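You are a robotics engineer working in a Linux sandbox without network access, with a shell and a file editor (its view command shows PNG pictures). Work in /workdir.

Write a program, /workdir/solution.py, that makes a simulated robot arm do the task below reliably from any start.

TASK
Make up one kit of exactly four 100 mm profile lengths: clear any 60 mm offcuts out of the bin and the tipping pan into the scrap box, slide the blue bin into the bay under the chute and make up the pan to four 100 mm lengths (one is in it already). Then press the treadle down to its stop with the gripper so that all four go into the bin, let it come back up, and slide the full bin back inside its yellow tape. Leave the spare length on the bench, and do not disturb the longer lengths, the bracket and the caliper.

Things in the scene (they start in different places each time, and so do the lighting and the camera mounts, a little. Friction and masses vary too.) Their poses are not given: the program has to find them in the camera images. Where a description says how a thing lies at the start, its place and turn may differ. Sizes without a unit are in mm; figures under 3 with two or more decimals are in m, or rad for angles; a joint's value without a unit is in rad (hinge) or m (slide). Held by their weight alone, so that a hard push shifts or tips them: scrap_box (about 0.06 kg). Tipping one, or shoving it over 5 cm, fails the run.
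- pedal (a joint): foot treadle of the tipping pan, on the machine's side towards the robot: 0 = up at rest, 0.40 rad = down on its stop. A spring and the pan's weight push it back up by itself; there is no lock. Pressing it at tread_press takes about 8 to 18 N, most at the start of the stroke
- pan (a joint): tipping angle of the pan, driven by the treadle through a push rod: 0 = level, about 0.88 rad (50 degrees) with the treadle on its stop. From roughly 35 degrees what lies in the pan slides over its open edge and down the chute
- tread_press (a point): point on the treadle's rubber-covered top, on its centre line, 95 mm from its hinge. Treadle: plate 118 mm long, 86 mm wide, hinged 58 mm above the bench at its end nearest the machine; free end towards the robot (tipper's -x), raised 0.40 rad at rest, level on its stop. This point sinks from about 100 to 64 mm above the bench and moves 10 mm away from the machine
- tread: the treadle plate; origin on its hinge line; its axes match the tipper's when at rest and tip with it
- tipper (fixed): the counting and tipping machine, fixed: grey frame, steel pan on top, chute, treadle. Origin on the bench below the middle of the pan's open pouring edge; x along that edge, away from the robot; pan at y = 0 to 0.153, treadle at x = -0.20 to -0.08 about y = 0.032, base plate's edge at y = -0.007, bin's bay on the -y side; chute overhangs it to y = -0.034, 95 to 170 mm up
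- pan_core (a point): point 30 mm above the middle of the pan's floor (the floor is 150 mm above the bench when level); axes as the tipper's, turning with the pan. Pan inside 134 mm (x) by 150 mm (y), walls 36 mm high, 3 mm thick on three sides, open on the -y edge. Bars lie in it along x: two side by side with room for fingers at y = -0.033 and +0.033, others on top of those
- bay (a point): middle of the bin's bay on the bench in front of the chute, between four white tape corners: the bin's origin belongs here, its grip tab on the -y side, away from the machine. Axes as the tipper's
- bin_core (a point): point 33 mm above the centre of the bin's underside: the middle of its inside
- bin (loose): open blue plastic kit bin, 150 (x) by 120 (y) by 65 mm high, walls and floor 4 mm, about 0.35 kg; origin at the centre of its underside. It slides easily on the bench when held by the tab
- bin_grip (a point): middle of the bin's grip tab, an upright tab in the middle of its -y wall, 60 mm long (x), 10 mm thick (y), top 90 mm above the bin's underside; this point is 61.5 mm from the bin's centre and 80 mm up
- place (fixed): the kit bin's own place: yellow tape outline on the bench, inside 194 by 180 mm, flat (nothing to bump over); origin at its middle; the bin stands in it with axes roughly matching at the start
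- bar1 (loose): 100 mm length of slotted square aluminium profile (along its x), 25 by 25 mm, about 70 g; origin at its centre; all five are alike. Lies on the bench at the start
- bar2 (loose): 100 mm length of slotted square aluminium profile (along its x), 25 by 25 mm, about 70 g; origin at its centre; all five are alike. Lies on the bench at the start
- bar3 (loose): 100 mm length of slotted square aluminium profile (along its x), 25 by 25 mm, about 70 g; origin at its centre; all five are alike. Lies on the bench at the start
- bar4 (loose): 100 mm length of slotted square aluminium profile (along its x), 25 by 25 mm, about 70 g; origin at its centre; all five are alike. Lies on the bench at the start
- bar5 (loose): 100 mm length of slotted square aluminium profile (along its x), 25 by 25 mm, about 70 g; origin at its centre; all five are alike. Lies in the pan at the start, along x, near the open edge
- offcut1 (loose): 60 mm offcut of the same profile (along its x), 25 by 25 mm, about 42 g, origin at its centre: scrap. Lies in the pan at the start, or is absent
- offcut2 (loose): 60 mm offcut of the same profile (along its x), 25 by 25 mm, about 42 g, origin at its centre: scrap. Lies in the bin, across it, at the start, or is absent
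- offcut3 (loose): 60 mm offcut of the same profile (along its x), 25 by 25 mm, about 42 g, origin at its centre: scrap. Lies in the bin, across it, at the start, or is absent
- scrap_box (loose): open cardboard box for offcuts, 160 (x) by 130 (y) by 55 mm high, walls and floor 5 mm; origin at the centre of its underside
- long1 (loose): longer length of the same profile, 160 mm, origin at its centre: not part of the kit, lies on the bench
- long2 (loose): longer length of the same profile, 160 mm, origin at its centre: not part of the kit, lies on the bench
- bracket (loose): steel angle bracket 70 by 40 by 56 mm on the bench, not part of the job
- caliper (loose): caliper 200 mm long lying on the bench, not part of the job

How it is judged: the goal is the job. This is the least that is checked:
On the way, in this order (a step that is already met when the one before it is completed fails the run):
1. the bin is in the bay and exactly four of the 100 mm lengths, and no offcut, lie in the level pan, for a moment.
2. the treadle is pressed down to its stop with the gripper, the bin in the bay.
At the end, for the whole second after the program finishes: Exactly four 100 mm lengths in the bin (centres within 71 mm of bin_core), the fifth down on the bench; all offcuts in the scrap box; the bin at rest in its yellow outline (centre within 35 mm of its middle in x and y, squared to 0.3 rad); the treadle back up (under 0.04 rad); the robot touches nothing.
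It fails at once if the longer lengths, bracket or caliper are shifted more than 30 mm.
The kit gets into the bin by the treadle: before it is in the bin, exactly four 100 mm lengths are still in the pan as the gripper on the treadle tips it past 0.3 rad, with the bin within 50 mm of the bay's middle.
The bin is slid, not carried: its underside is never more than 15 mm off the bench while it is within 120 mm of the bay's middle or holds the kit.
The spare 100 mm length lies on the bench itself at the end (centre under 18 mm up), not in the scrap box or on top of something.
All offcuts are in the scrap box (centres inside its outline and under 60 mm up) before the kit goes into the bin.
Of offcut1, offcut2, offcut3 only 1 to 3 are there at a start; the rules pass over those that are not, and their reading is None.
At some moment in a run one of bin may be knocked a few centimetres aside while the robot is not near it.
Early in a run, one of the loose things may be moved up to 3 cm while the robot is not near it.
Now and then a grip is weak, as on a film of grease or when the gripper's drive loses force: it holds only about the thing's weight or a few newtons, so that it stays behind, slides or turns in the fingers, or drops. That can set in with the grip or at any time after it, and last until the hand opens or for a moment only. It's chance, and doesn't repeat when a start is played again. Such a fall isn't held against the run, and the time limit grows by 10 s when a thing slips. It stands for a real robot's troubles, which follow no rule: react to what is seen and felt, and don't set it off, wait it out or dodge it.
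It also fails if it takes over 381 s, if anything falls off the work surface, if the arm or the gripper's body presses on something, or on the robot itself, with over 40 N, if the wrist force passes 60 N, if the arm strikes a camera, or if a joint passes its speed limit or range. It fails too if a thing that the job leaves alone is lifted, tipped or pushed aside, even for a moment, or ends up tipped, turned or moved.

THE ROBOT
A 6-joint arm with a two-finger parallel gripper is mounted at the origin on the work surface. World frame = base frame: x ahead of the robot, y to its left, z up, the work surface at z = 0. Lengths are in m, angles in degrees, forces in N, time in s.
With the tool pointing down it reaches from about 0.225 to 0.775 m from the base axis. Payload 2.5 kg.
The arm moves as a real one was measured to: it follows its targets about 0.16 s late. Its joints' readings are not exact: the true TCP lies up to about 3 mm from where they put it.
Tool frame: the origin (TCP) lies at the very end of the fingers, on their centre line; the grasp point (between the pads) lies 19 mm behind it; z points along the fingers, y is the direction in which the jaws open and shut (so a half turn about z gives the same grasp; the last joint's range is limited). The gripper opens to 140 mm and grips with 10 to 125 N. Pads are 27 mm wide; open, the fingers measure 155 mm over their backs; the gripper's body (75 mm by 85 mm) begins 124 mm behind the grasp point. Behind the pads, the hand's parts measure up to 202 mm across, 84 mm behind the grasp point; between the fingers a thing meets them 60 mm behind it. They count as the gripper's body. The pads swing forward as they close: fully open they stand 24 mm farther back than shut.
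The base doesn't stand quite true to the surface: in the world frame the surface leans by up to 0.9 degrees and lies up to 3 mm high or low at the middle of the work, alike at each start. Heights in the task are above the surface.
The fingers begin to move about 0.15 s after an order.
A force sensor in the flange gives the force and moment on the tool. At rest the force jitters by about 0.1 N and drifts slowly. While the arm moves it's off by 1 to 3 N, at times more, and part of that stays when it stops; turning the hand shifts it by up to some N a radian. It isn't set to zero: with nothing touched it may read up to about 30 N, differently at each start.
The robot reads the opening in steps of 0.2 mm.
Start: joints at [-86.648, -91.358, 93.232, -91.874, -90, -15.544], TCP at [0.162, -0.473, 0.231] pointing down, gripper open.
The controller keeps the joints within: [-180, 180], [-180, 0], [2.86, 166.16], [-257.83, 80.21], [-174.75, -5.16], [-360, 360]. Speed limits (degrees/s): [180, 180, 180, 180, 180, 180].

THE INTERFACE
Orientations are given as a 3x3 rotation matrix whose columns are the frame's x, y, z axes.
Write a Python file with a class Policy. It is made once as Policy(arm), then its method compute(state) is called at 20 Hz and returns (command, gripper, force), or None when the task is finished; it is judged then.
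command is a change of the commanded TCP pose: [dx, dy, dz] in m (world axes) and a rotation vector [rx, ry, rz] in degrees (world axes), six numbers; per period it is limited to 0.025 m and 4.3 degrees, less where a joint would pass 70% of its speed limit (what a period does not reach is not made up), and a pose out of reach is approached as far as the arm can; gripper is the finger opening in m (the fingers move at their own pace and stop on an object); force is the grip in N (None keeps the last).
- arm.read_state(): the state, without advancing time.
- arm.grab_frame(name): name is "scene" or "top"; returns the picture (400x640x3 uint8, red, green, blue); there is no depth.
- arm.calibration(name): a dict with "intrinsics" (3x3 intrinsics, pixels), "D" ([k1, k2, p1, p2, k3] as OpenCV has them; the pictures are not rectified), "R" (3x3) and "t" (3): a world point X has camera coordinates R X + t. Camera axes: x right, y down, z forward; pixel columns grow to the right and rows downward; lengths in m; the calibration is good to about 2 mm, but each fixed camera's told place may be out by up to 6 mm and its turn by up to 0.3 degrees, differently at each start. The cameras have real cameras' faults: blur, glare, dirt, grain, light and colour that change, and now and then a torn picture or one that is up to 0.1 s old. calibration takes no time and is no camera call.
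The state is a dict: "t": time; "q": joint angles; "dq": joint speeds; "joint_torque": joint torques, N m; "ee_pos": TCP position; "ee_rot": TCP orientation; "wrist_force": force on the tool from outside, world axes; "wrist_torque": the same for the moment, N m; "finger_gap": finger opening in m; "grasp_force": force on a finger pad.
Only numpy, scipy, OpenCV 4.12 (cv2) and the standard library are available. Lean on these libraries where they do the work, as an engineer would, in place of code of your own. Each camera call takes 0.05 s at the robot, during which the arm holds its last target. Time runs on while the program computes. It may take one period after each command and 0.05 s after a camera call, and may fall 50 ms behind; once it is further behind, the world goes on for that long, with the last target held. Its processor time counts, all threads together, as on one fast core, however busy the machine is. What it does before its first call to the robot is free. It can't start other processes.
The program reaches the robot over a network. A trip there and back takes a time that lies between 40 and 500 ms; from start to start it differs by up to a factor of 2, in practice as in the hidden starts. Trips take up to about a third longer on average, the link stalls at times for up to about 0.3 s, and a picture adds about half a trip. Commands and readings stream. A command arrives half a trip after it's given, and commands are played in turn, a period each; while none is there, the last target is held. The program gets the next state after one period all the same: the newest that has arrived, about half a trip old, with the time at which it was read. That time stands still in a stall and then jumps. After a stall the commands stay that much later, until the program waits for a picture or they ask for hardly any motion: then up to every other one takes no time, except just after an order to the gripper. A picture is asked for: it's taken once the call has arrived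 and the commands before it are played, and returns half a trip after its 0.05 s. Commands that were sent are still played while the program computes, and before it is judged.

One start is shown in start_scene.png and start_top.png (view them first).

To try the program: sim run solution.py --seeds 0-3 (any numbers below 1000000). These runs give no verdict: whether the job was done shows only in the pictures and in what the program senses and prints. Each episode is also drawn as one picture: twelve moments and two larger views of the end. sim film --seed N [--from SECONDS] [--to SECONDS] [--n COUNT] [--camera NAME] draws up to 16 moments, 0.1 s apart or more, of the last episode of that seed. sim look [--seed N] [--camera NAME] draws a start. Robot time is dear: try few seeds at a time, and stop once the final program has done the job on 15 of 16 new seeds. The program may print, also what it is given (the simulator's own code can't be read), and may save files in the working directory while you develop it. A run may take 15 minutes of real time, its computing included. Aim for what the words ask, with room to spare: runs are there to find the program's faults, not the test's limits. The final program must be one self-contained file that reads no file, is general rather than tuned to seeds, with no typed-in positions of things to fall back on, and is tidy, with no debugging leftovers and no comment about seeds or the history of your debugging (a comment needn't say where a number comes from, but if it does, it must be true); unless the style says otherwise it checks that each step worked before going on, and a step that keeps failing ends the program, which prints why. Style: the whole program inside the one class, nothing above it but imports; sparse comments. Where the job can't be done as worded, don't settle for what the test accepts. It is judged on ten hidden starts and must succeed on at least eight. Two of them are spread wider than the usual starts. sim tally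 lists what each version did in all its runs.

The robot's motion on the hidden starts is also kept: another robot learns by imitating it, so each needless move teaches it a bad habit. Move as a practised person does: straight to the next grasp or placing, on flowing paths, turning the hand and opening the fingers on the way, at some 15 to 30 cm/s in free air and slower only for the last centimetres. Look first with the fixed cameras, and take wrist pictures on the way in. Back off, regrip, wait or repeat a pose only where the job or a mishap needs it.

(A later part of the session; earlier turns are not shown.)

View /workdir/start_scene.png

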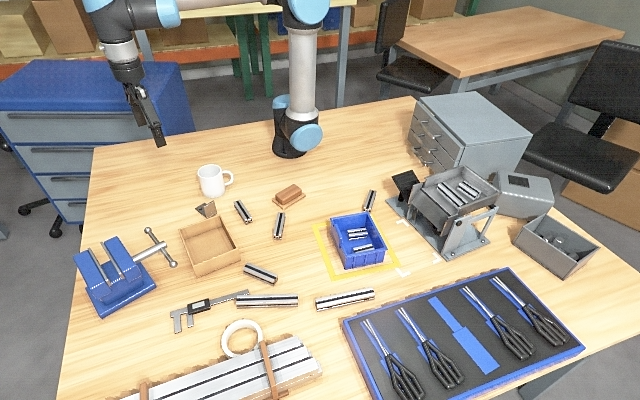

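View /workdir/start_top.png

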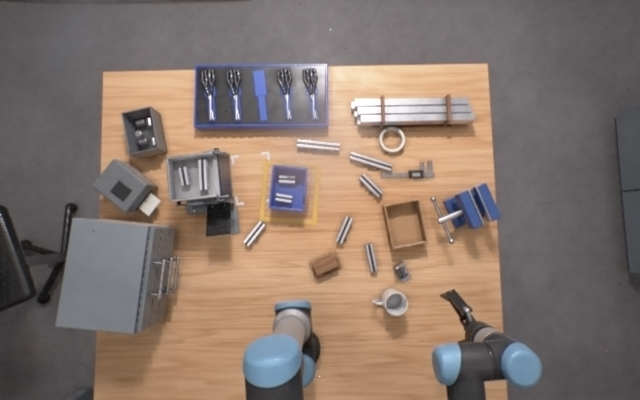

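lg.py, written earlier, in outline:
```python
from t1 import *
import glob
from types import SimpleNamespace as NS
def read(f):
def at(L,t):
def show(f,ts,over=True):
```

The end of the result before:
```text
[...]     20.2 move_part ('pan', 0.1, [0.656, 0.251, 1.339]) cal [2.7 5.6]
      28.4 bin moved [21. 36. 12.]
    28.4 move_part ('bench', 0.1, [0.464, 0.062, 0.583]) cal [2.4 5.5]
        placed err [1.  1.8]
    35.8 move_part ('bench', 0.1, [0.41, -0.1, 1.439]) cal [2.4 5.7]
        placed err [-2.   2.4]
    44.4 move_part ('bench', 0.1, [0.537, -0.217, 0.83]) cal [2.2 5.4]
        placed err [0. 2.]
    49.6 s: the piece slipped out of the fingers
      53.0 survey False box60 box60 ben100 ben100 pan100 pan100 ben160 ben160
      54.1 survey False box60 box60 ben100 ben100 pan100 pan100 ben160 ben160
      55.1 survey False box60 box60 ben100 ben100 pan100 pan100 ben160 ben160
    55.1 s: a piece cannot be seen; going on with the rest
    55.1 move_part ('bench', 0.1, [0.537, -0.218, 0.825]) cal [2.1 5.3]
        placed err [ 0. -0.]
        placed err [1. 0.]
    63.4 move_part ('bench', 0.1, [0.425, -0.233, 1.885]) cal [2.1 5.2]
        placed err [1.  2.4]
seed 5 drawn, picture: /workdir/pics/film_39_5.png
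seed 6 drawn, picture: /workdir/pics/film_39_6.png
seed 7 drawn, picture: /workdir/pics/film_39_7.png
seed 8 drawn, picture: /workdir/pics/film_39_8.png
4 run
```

```bash
cd /workdir && export OPENBLAS_NUM_THREADS=1; python3 lg.py ov 19341_5274 25.9 30 62.6
```

View /workdir/pics/a.png

View /workdir/pics/film_39_8.png

```text
25.9833
30.0833
62.6583
```

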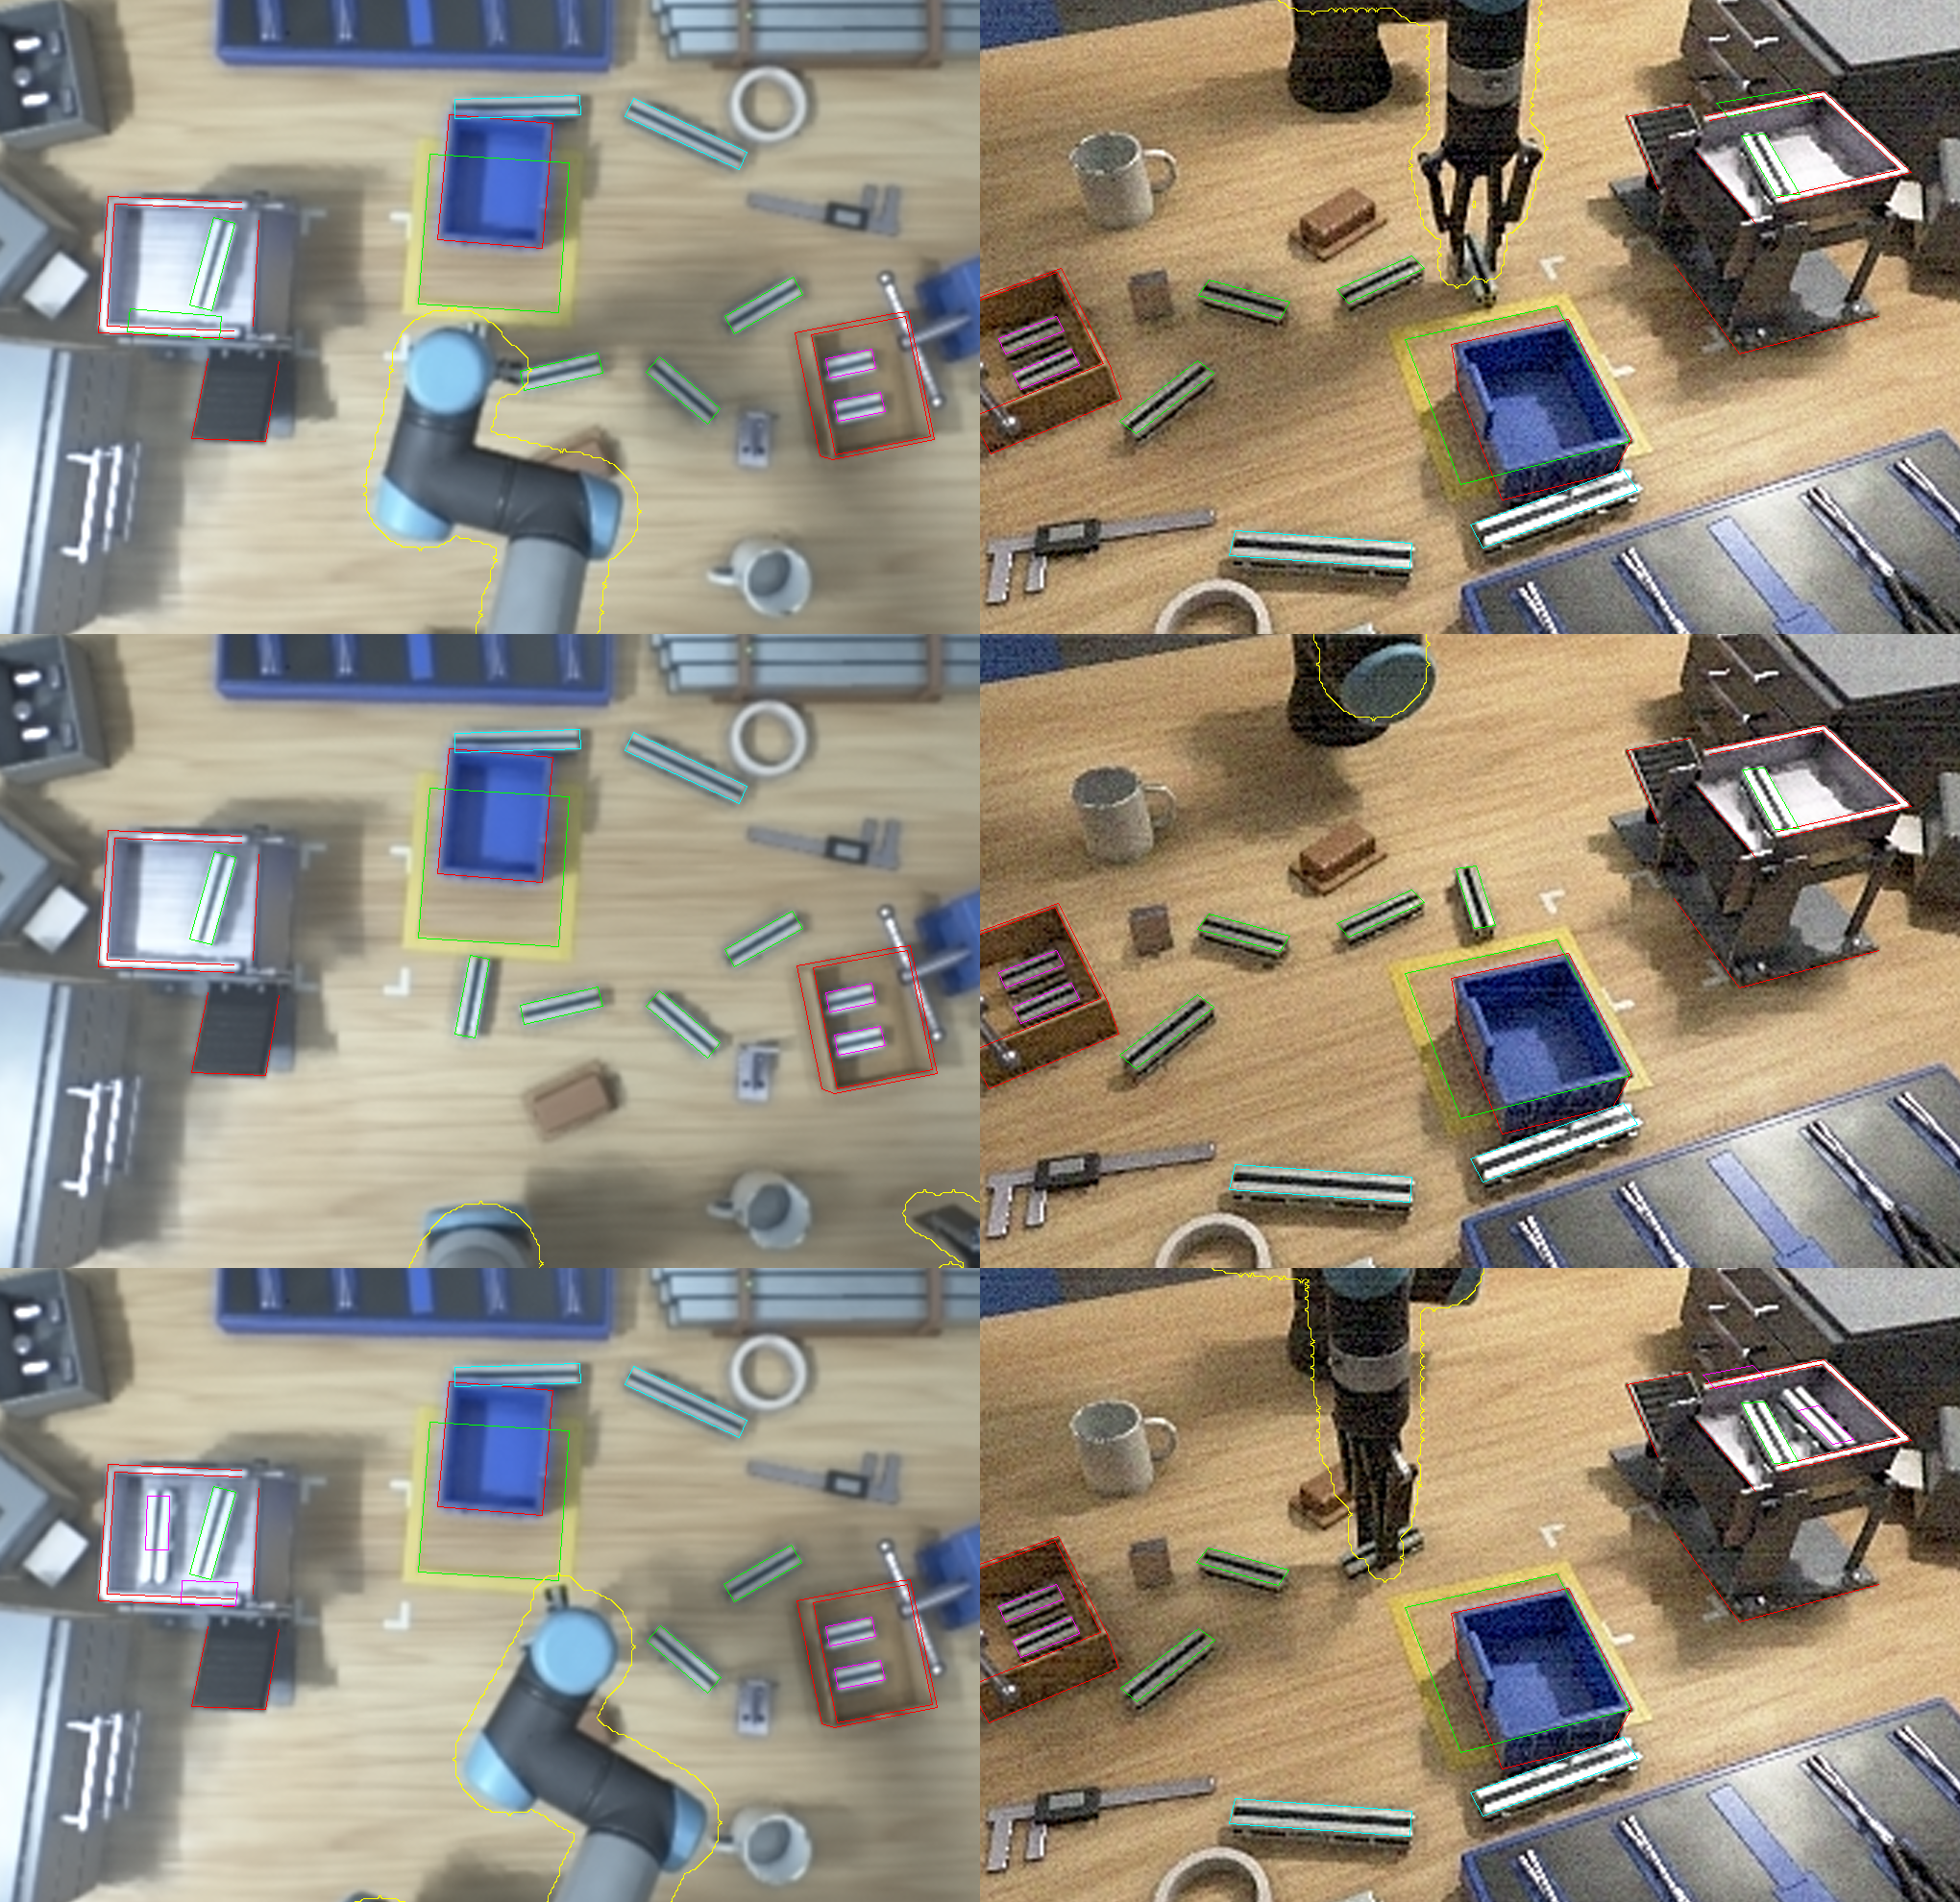

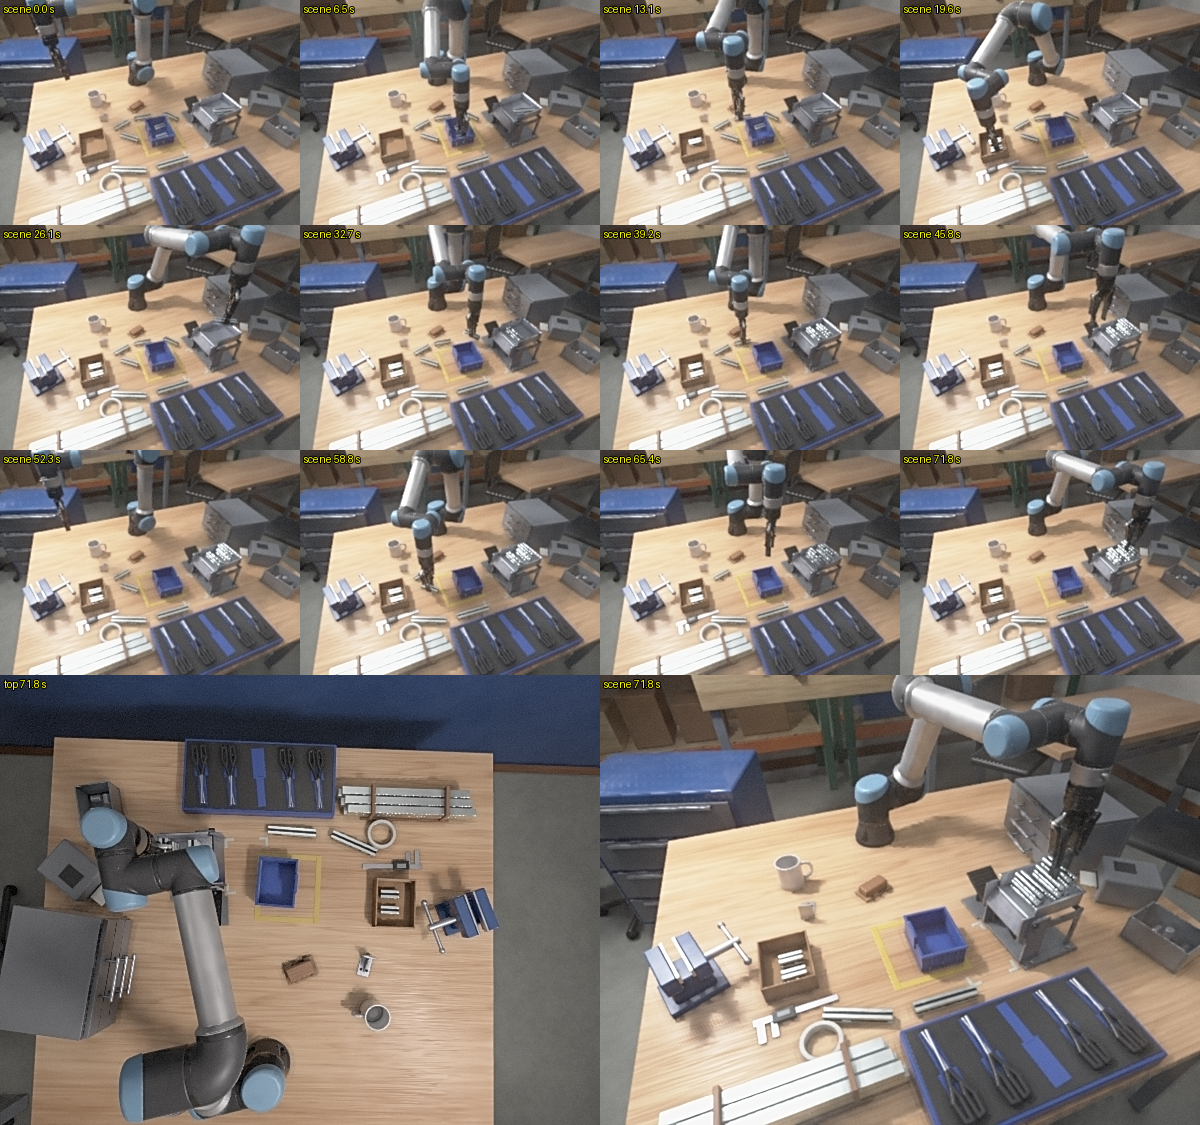

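```bash
cd /workdir && export OPENBLAS_NUM_THREADS=1; cat t1.py; cat grab.py; cat > t20.py <<'EOF'
from lg import *
np.set_printoptions(linewidth=220,precision=2,suppress=True)
L=read('19341_5274')
P,pics=at(L,62.6)
for pose,z in (([0.544,0.366,-0.055],.175),([0.757,-0.037,1.592],.025)):
    pose=np.array(pose);p,l,c=P.trace_slot(pose,z);print(p,l,c)
    p=P.compose(p,[P.relative(p,pose)[0],0,0])
    st=np.arange(-.1,.101,.005)
    print(P.slot_depth(P.top,p[None],z,st)[0]);print(P.slot_depth(P.scene,p[None],z,st)[0])
    print(P.stripes(P.top,p[None],z,st[15:25],[-.017,-.008,0,.008,.017])[0].mean(0))
EOF
python3 t20.py; python3 lg.py ov 19341_6226 52.9 63.3; python3 lg.py tr 19341_6226 47.5 50.5 2
```

View /workdir/pics/a.png

```text
import sys,time,importlib
from v import *
from solution import Policy
class Arm:
    def __init__(s,d,i=0): s.d=d;s.i=i
    def read_state(s): return s.d['st']
    def calibration(s,n): return s.d['cal'][n]
    def grab_frame(s,n): return s.d[n][s.i]
def draw(P,cam,im,k=3):
    z=cv2.resize(im,None,fx=k,fy=k,interpolation=cv2.INTER_CUBIC)
    def seg(E,col):
        for a,b in ((P.project(cam,E)+.5)*k-.5).round().astype(int): cv2.line(z,tuple(map(int,a)),tuple(map(int,b)),col,1)
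    for t in('tipper','bin','box'):
        p=P.frames[t]; seg(P.put(P.outline(t,cam,p),p),(255,0,0))
    seg(P.put(P.edges(P.rectangle(.097,.09,0)),P.frames['place']),(0,255,0))
    for p in P.parts: seg(P.put(P.edges(P.rectangle(p.length/2,.0125,p.z)),p.pose),{.06:(255,0,255),.1:(0,255,0),.16:(0,255,255)}[p.length])
    if hasattr(cam,'clear'): z[cv2.Canny(cv2.resize((cam.clear*255).astype(np.uint8),None,fx=k,fy=k),50,100)>0]=(255,255,0)
    return z
if __name__=='__main__':
  ims=[];ims2=[];ks=range(int(sys.argv[1]),int(sys.argv[2]))
  for k in ks:
    d=load(k);P=Policy(Arm(d));t=time.time()
    P.first_look();t1=time.time();P.look();t2=time.time();P.next_step();t3=time.time()
    print(k,np.round([t1-t,t2-t1,t3-t2],2),' '.join('%s%d%s'%(p.where[:3],p.length*1000,'^'*(p.z>P.FLOOR[p.where]+.03)) for p in sorted(P.parts,key=lambda p:(p.length,p.where))),{a:round(float(b),2) for a,b in P.top.usual.items()},{a:round(float(b),2) for a,b in P.scene.usual.items()})
    print('   ',[(p.where,round(g.offset[0]*1e3),round(g.opening*1e3),round(g.room*1e3),g.way[0][2]) for p in P.parts if p.length<.15 for g in [P.plan_grasp(p)]])
    #a=P.best_fit('bin',[P.top],[P.frames['bin']],0);b=P.best_fit('bin',[P.scene],[P.frames['bin']],0);print('    bin scene-top',(P.relative(a,b)*1e3).round(1),[round(float(P.scene_score(p.pose,p.z,p.length,0)),1) for p in P.parts])
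    ims.append(draw(P,P.top,d['top'][0],2)[220:620,250:1000]);ims2.append(draw(P,P.scene,d['scene'][0],2)[260:660,270:1020])
  cv2.imwrite('pics/a.png',grid(ims,3));cv2.imwrite('pics/b.png',grid(ims2,3))
import numpy as np, pickle, time, os
class Policy:
    def __init__(s, arm):
        s.arm=arm
        d={'cal':{n:arm.calibration(n) for n in('scene','top')},'st':arm.read_state(),'top':[],'scene':[]}
        for i in range(3):
            for n in('top','scene'):
                d[n].append(arm.grab_frame(n)); print(n,arm.read_state()['t'])
        k=len(os.listdir('/workdir/data'))
        pickle.dump(d,open('/workdir/data/%d.pkl'%k,'wb'))
        if k==0: print(d['cal'],d['st'])
    def compute(s,st): return None
[ 0.54  0.36 -0.08] 0.10200000000000009 0.4819336
[-0.04 -0.03 -0.02 -0.01 -0.01 -0.02 -0.02  0.    0.    0.14  0.39  0.39  0.33  0.3   0.32  0.37  0.44  0.54  0.54  0.48  0.44  0.43  0.46  0.52  0.59  0.65  0.62  0.55  0.51  0.46  0.21 -0.07 -0.07 -0.05 -0.05 -0.04
 -0.03 -0.02 -0.    0.   -0.  ]
[-0.11 -0.04 -0.02 -0.09 -0.25 -0.18 -0.08 -0.04 -0.1   0.26  0.94  1.05  1.03  0.98  0.98  0.96  0.97  1.06  1.09  1.03  0.99  0.95  0.94  0.95  0.98  0.93  0.88  0.83  0.8   0.8   0.42  0.03  0.24  0.04 -0.29 -0.17
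 -0.01 -0.08  0.03  0.03 -0.05]
[5.04 5.58 5.1  5.58 5.29]
[ 0.76 -0.04  1.6 ] 0.14400000000000013 0.48149157
[-0.04 -0.01 -0.   -0.01  0.13  0.36  0.48  0.52  0.54  0.55  0.55  0.54  0.52  0.49  0.48  0.48  0.48  0.48  0.48  0.47  0.46  0.46  0.47  0.47  0.48  0.48  0.49  0.5   0.47  0.43  0.38  0.32  0.26  0.21  0.18  0.12
 -0.02 -0.09 -0.03 -0.02 -0.02]
[-0.17 -0.17 -0.01 -0.16  0.2   1.01  1.23  1.21  1.27  1.3   1.31  1.21  1.18  1.22  1.2   1.09  0.92  0.97  1.15  1.13  1.02  0.99  0.65  0.11  0.32  0.9   1.03  0.94  0.88  0.9   0.91  0.87  0.75  0.52  0.39  0.36
  0.34  0.2  -0.05 -0.06  0.01]
[5.12 5.25 4.74 5.21 4.93]
53.0333
63.4
47.58 [ 539.7 -211.6    9.4] [ 539.7 -211.4   32.8] [-1.9  4.9  9. ] [ 0.03 -0.19  0.09] [-2.31  0.  ] [-0.  0.] 31 69.9 0.0
47.67 [ 539.7 -211.6    9. ] [ 539.7 -211.5   25.9] [-1.8  3.9 10.4] [ 0.04 -0.19  0.08] [-2.31 -0.  ] [-0.  0.] 0 64.1 0.0
48.62 [ 539.7 -211.6   12.8] [ 539.7 -211.6    9.1] [-2.   4.7 10.7] [ 0.02 -0.17  0.1 ] [-2.31  0.  ] [ 0. -0.] 0 24.3 12.7
48.73 [ 539.7 -211.6   23.7] [ 539.7 -211.6    9.1] [-2.2  4.8 11. ] [ 0.04 -0.17  0.1 ] [-2.31  0.  ] [ 0. -0.] 0 24.3 12.5
48.82 [ 539.7 -211.6   41.5] [ 539.7 -211.6    9. ] [-1.7  4.7 10.4] [ 0.01 -0.2   0.08] [-2.31  0.  ] [ 0. -0.] 0 24.8 4.8
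48.92 [ 539.7 -211.5   66.4] [ 539.6 -211.5    9.3] [-2.6  4.5  9.4] [ 0.01 -0.2   0.1 ] [-2.31  0.  ] [-0.  0.] 0 24.8 4.3
49.02 [ 540.4 -208.3   94.1] [ 539.5 -211.5   13. ] [-1.6  4.3  8.8] [ 0.02 -0.18  0.09] [-2.32  0.  ] [-0.  0.] 0 24.8 3.9
49.12 [ 542.7 -198.3  117.7] [ 539.6 -211.5   19.6] [-1.8  4.9  8.5] [ 0.02 -0.18  0.08] [-2.33  0.  ] [-0.  0.] 0 24.8 3.3
49.21 [ 546.2 -182.3  132.8] [ 539.5 -211.5   30.1] [-1.3  4.5  7.6] [ 0.04 -0.16  0.09] [-2.36  0.  ] [-0.  0.] 0 12.5 0.0
49.32 [ 550.1 -165.3  142. ] [ 539.8 -211.5   50.7] [-1.4  5.3  9.3] [-0.   -0.17  0.09] [-2.39  0.  ] [-0.  0.] 0 0.0 0.0
49.41 [ 552.6 -153.8  147.5] [ 540.4 -210.4   73.2] [-1.3  5.8  9.3] [-0.07 -0.14  0.09] [-2.41  0.  ] [-0.  0.] 0 0.0 0.0
49.50 [ 553.9 -148.   150.2] [ 541.7 -205.5   96.3] [-0.9  3.6 10.9] [-0.08 -0.15  0.08] [-2.42  0.  ] [ 0. -0.] 0 0.0 0.0
49.59 [ 554.1 -147.4  150.5] [ 544.  -195.8  115.6] [-2.   3.1  9.9] [-0.07 -0.14  0.08] [-2.42  0.  ] [ 0. -0.] 0 0.0 0.0
49.71 [ 551.4 -149.6  151. ] [ 547.8 -178.3  132.6] [-2.1  4.8  8.5] [ 0.04 -0.18  0.1 ] [-2.42  0.  ] [ 0. -0.] 0 0.0 0.0
49.78 [ 544.1 -155.7  152.4] [ 550.1 -167.4  139.8] [-1.3  5.6 11.6] [ 0.1  -0.19  0.1 ] [-2.39  0.  ] [ 0. -0.] 0 0.0 0.0
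49.88 [ 531.9 -165.7  154.8] [ 552.4 -156.4  146. ] [-1.2  6.3  9.9] [ 0.13 -0.21  0.1 ] [-2.36  0.  ] [ 0. -0.] 0 0.0 0.0
50.01 [ 515.  -179.8  158.1] [ 553.4 -149.9  149.5] [-0.9  5.5  9.7] [ 0.12 -0.22  0.09] [-2.31  0.  ] [ 0. -0.] 0 0.0 0.0
50.01 [ 496.  -195.6  161.7] [ 553.4 -149.9  149.5] [-0.9  5.5  9.7] [ 0.12 -0.22  0.09] [-2.25  0.  ] [ 0. -0.] 0 0.0 0.0
50.21 [ 476.9 -211.3  165.4] [ 545.2 -154.9  152. ] [-2.5  3.9 11.3] [-0.03 -0.1   0.11] [-2.19  0.  ] [-0.  0.] 0 0.0 0.0
50.32 [ 457.9 -227.1  169.1] [ 540.5 -158.8  153.2] [-1.2  6.1 10.5] [ 0.08 -0.24  0.1 ] [-2.13  0.  ] [ 0. -0.] 0 0.0 0.0
50.41 [ 438.8 -242.9  172.8] [ 534.8 -163.3  154.1] [-0.9  6.5 10.7] [ 0.14 -0.31  0.1 ] [-2.08  0.  ] [-0.  0.] 0 0.0 0.0
```

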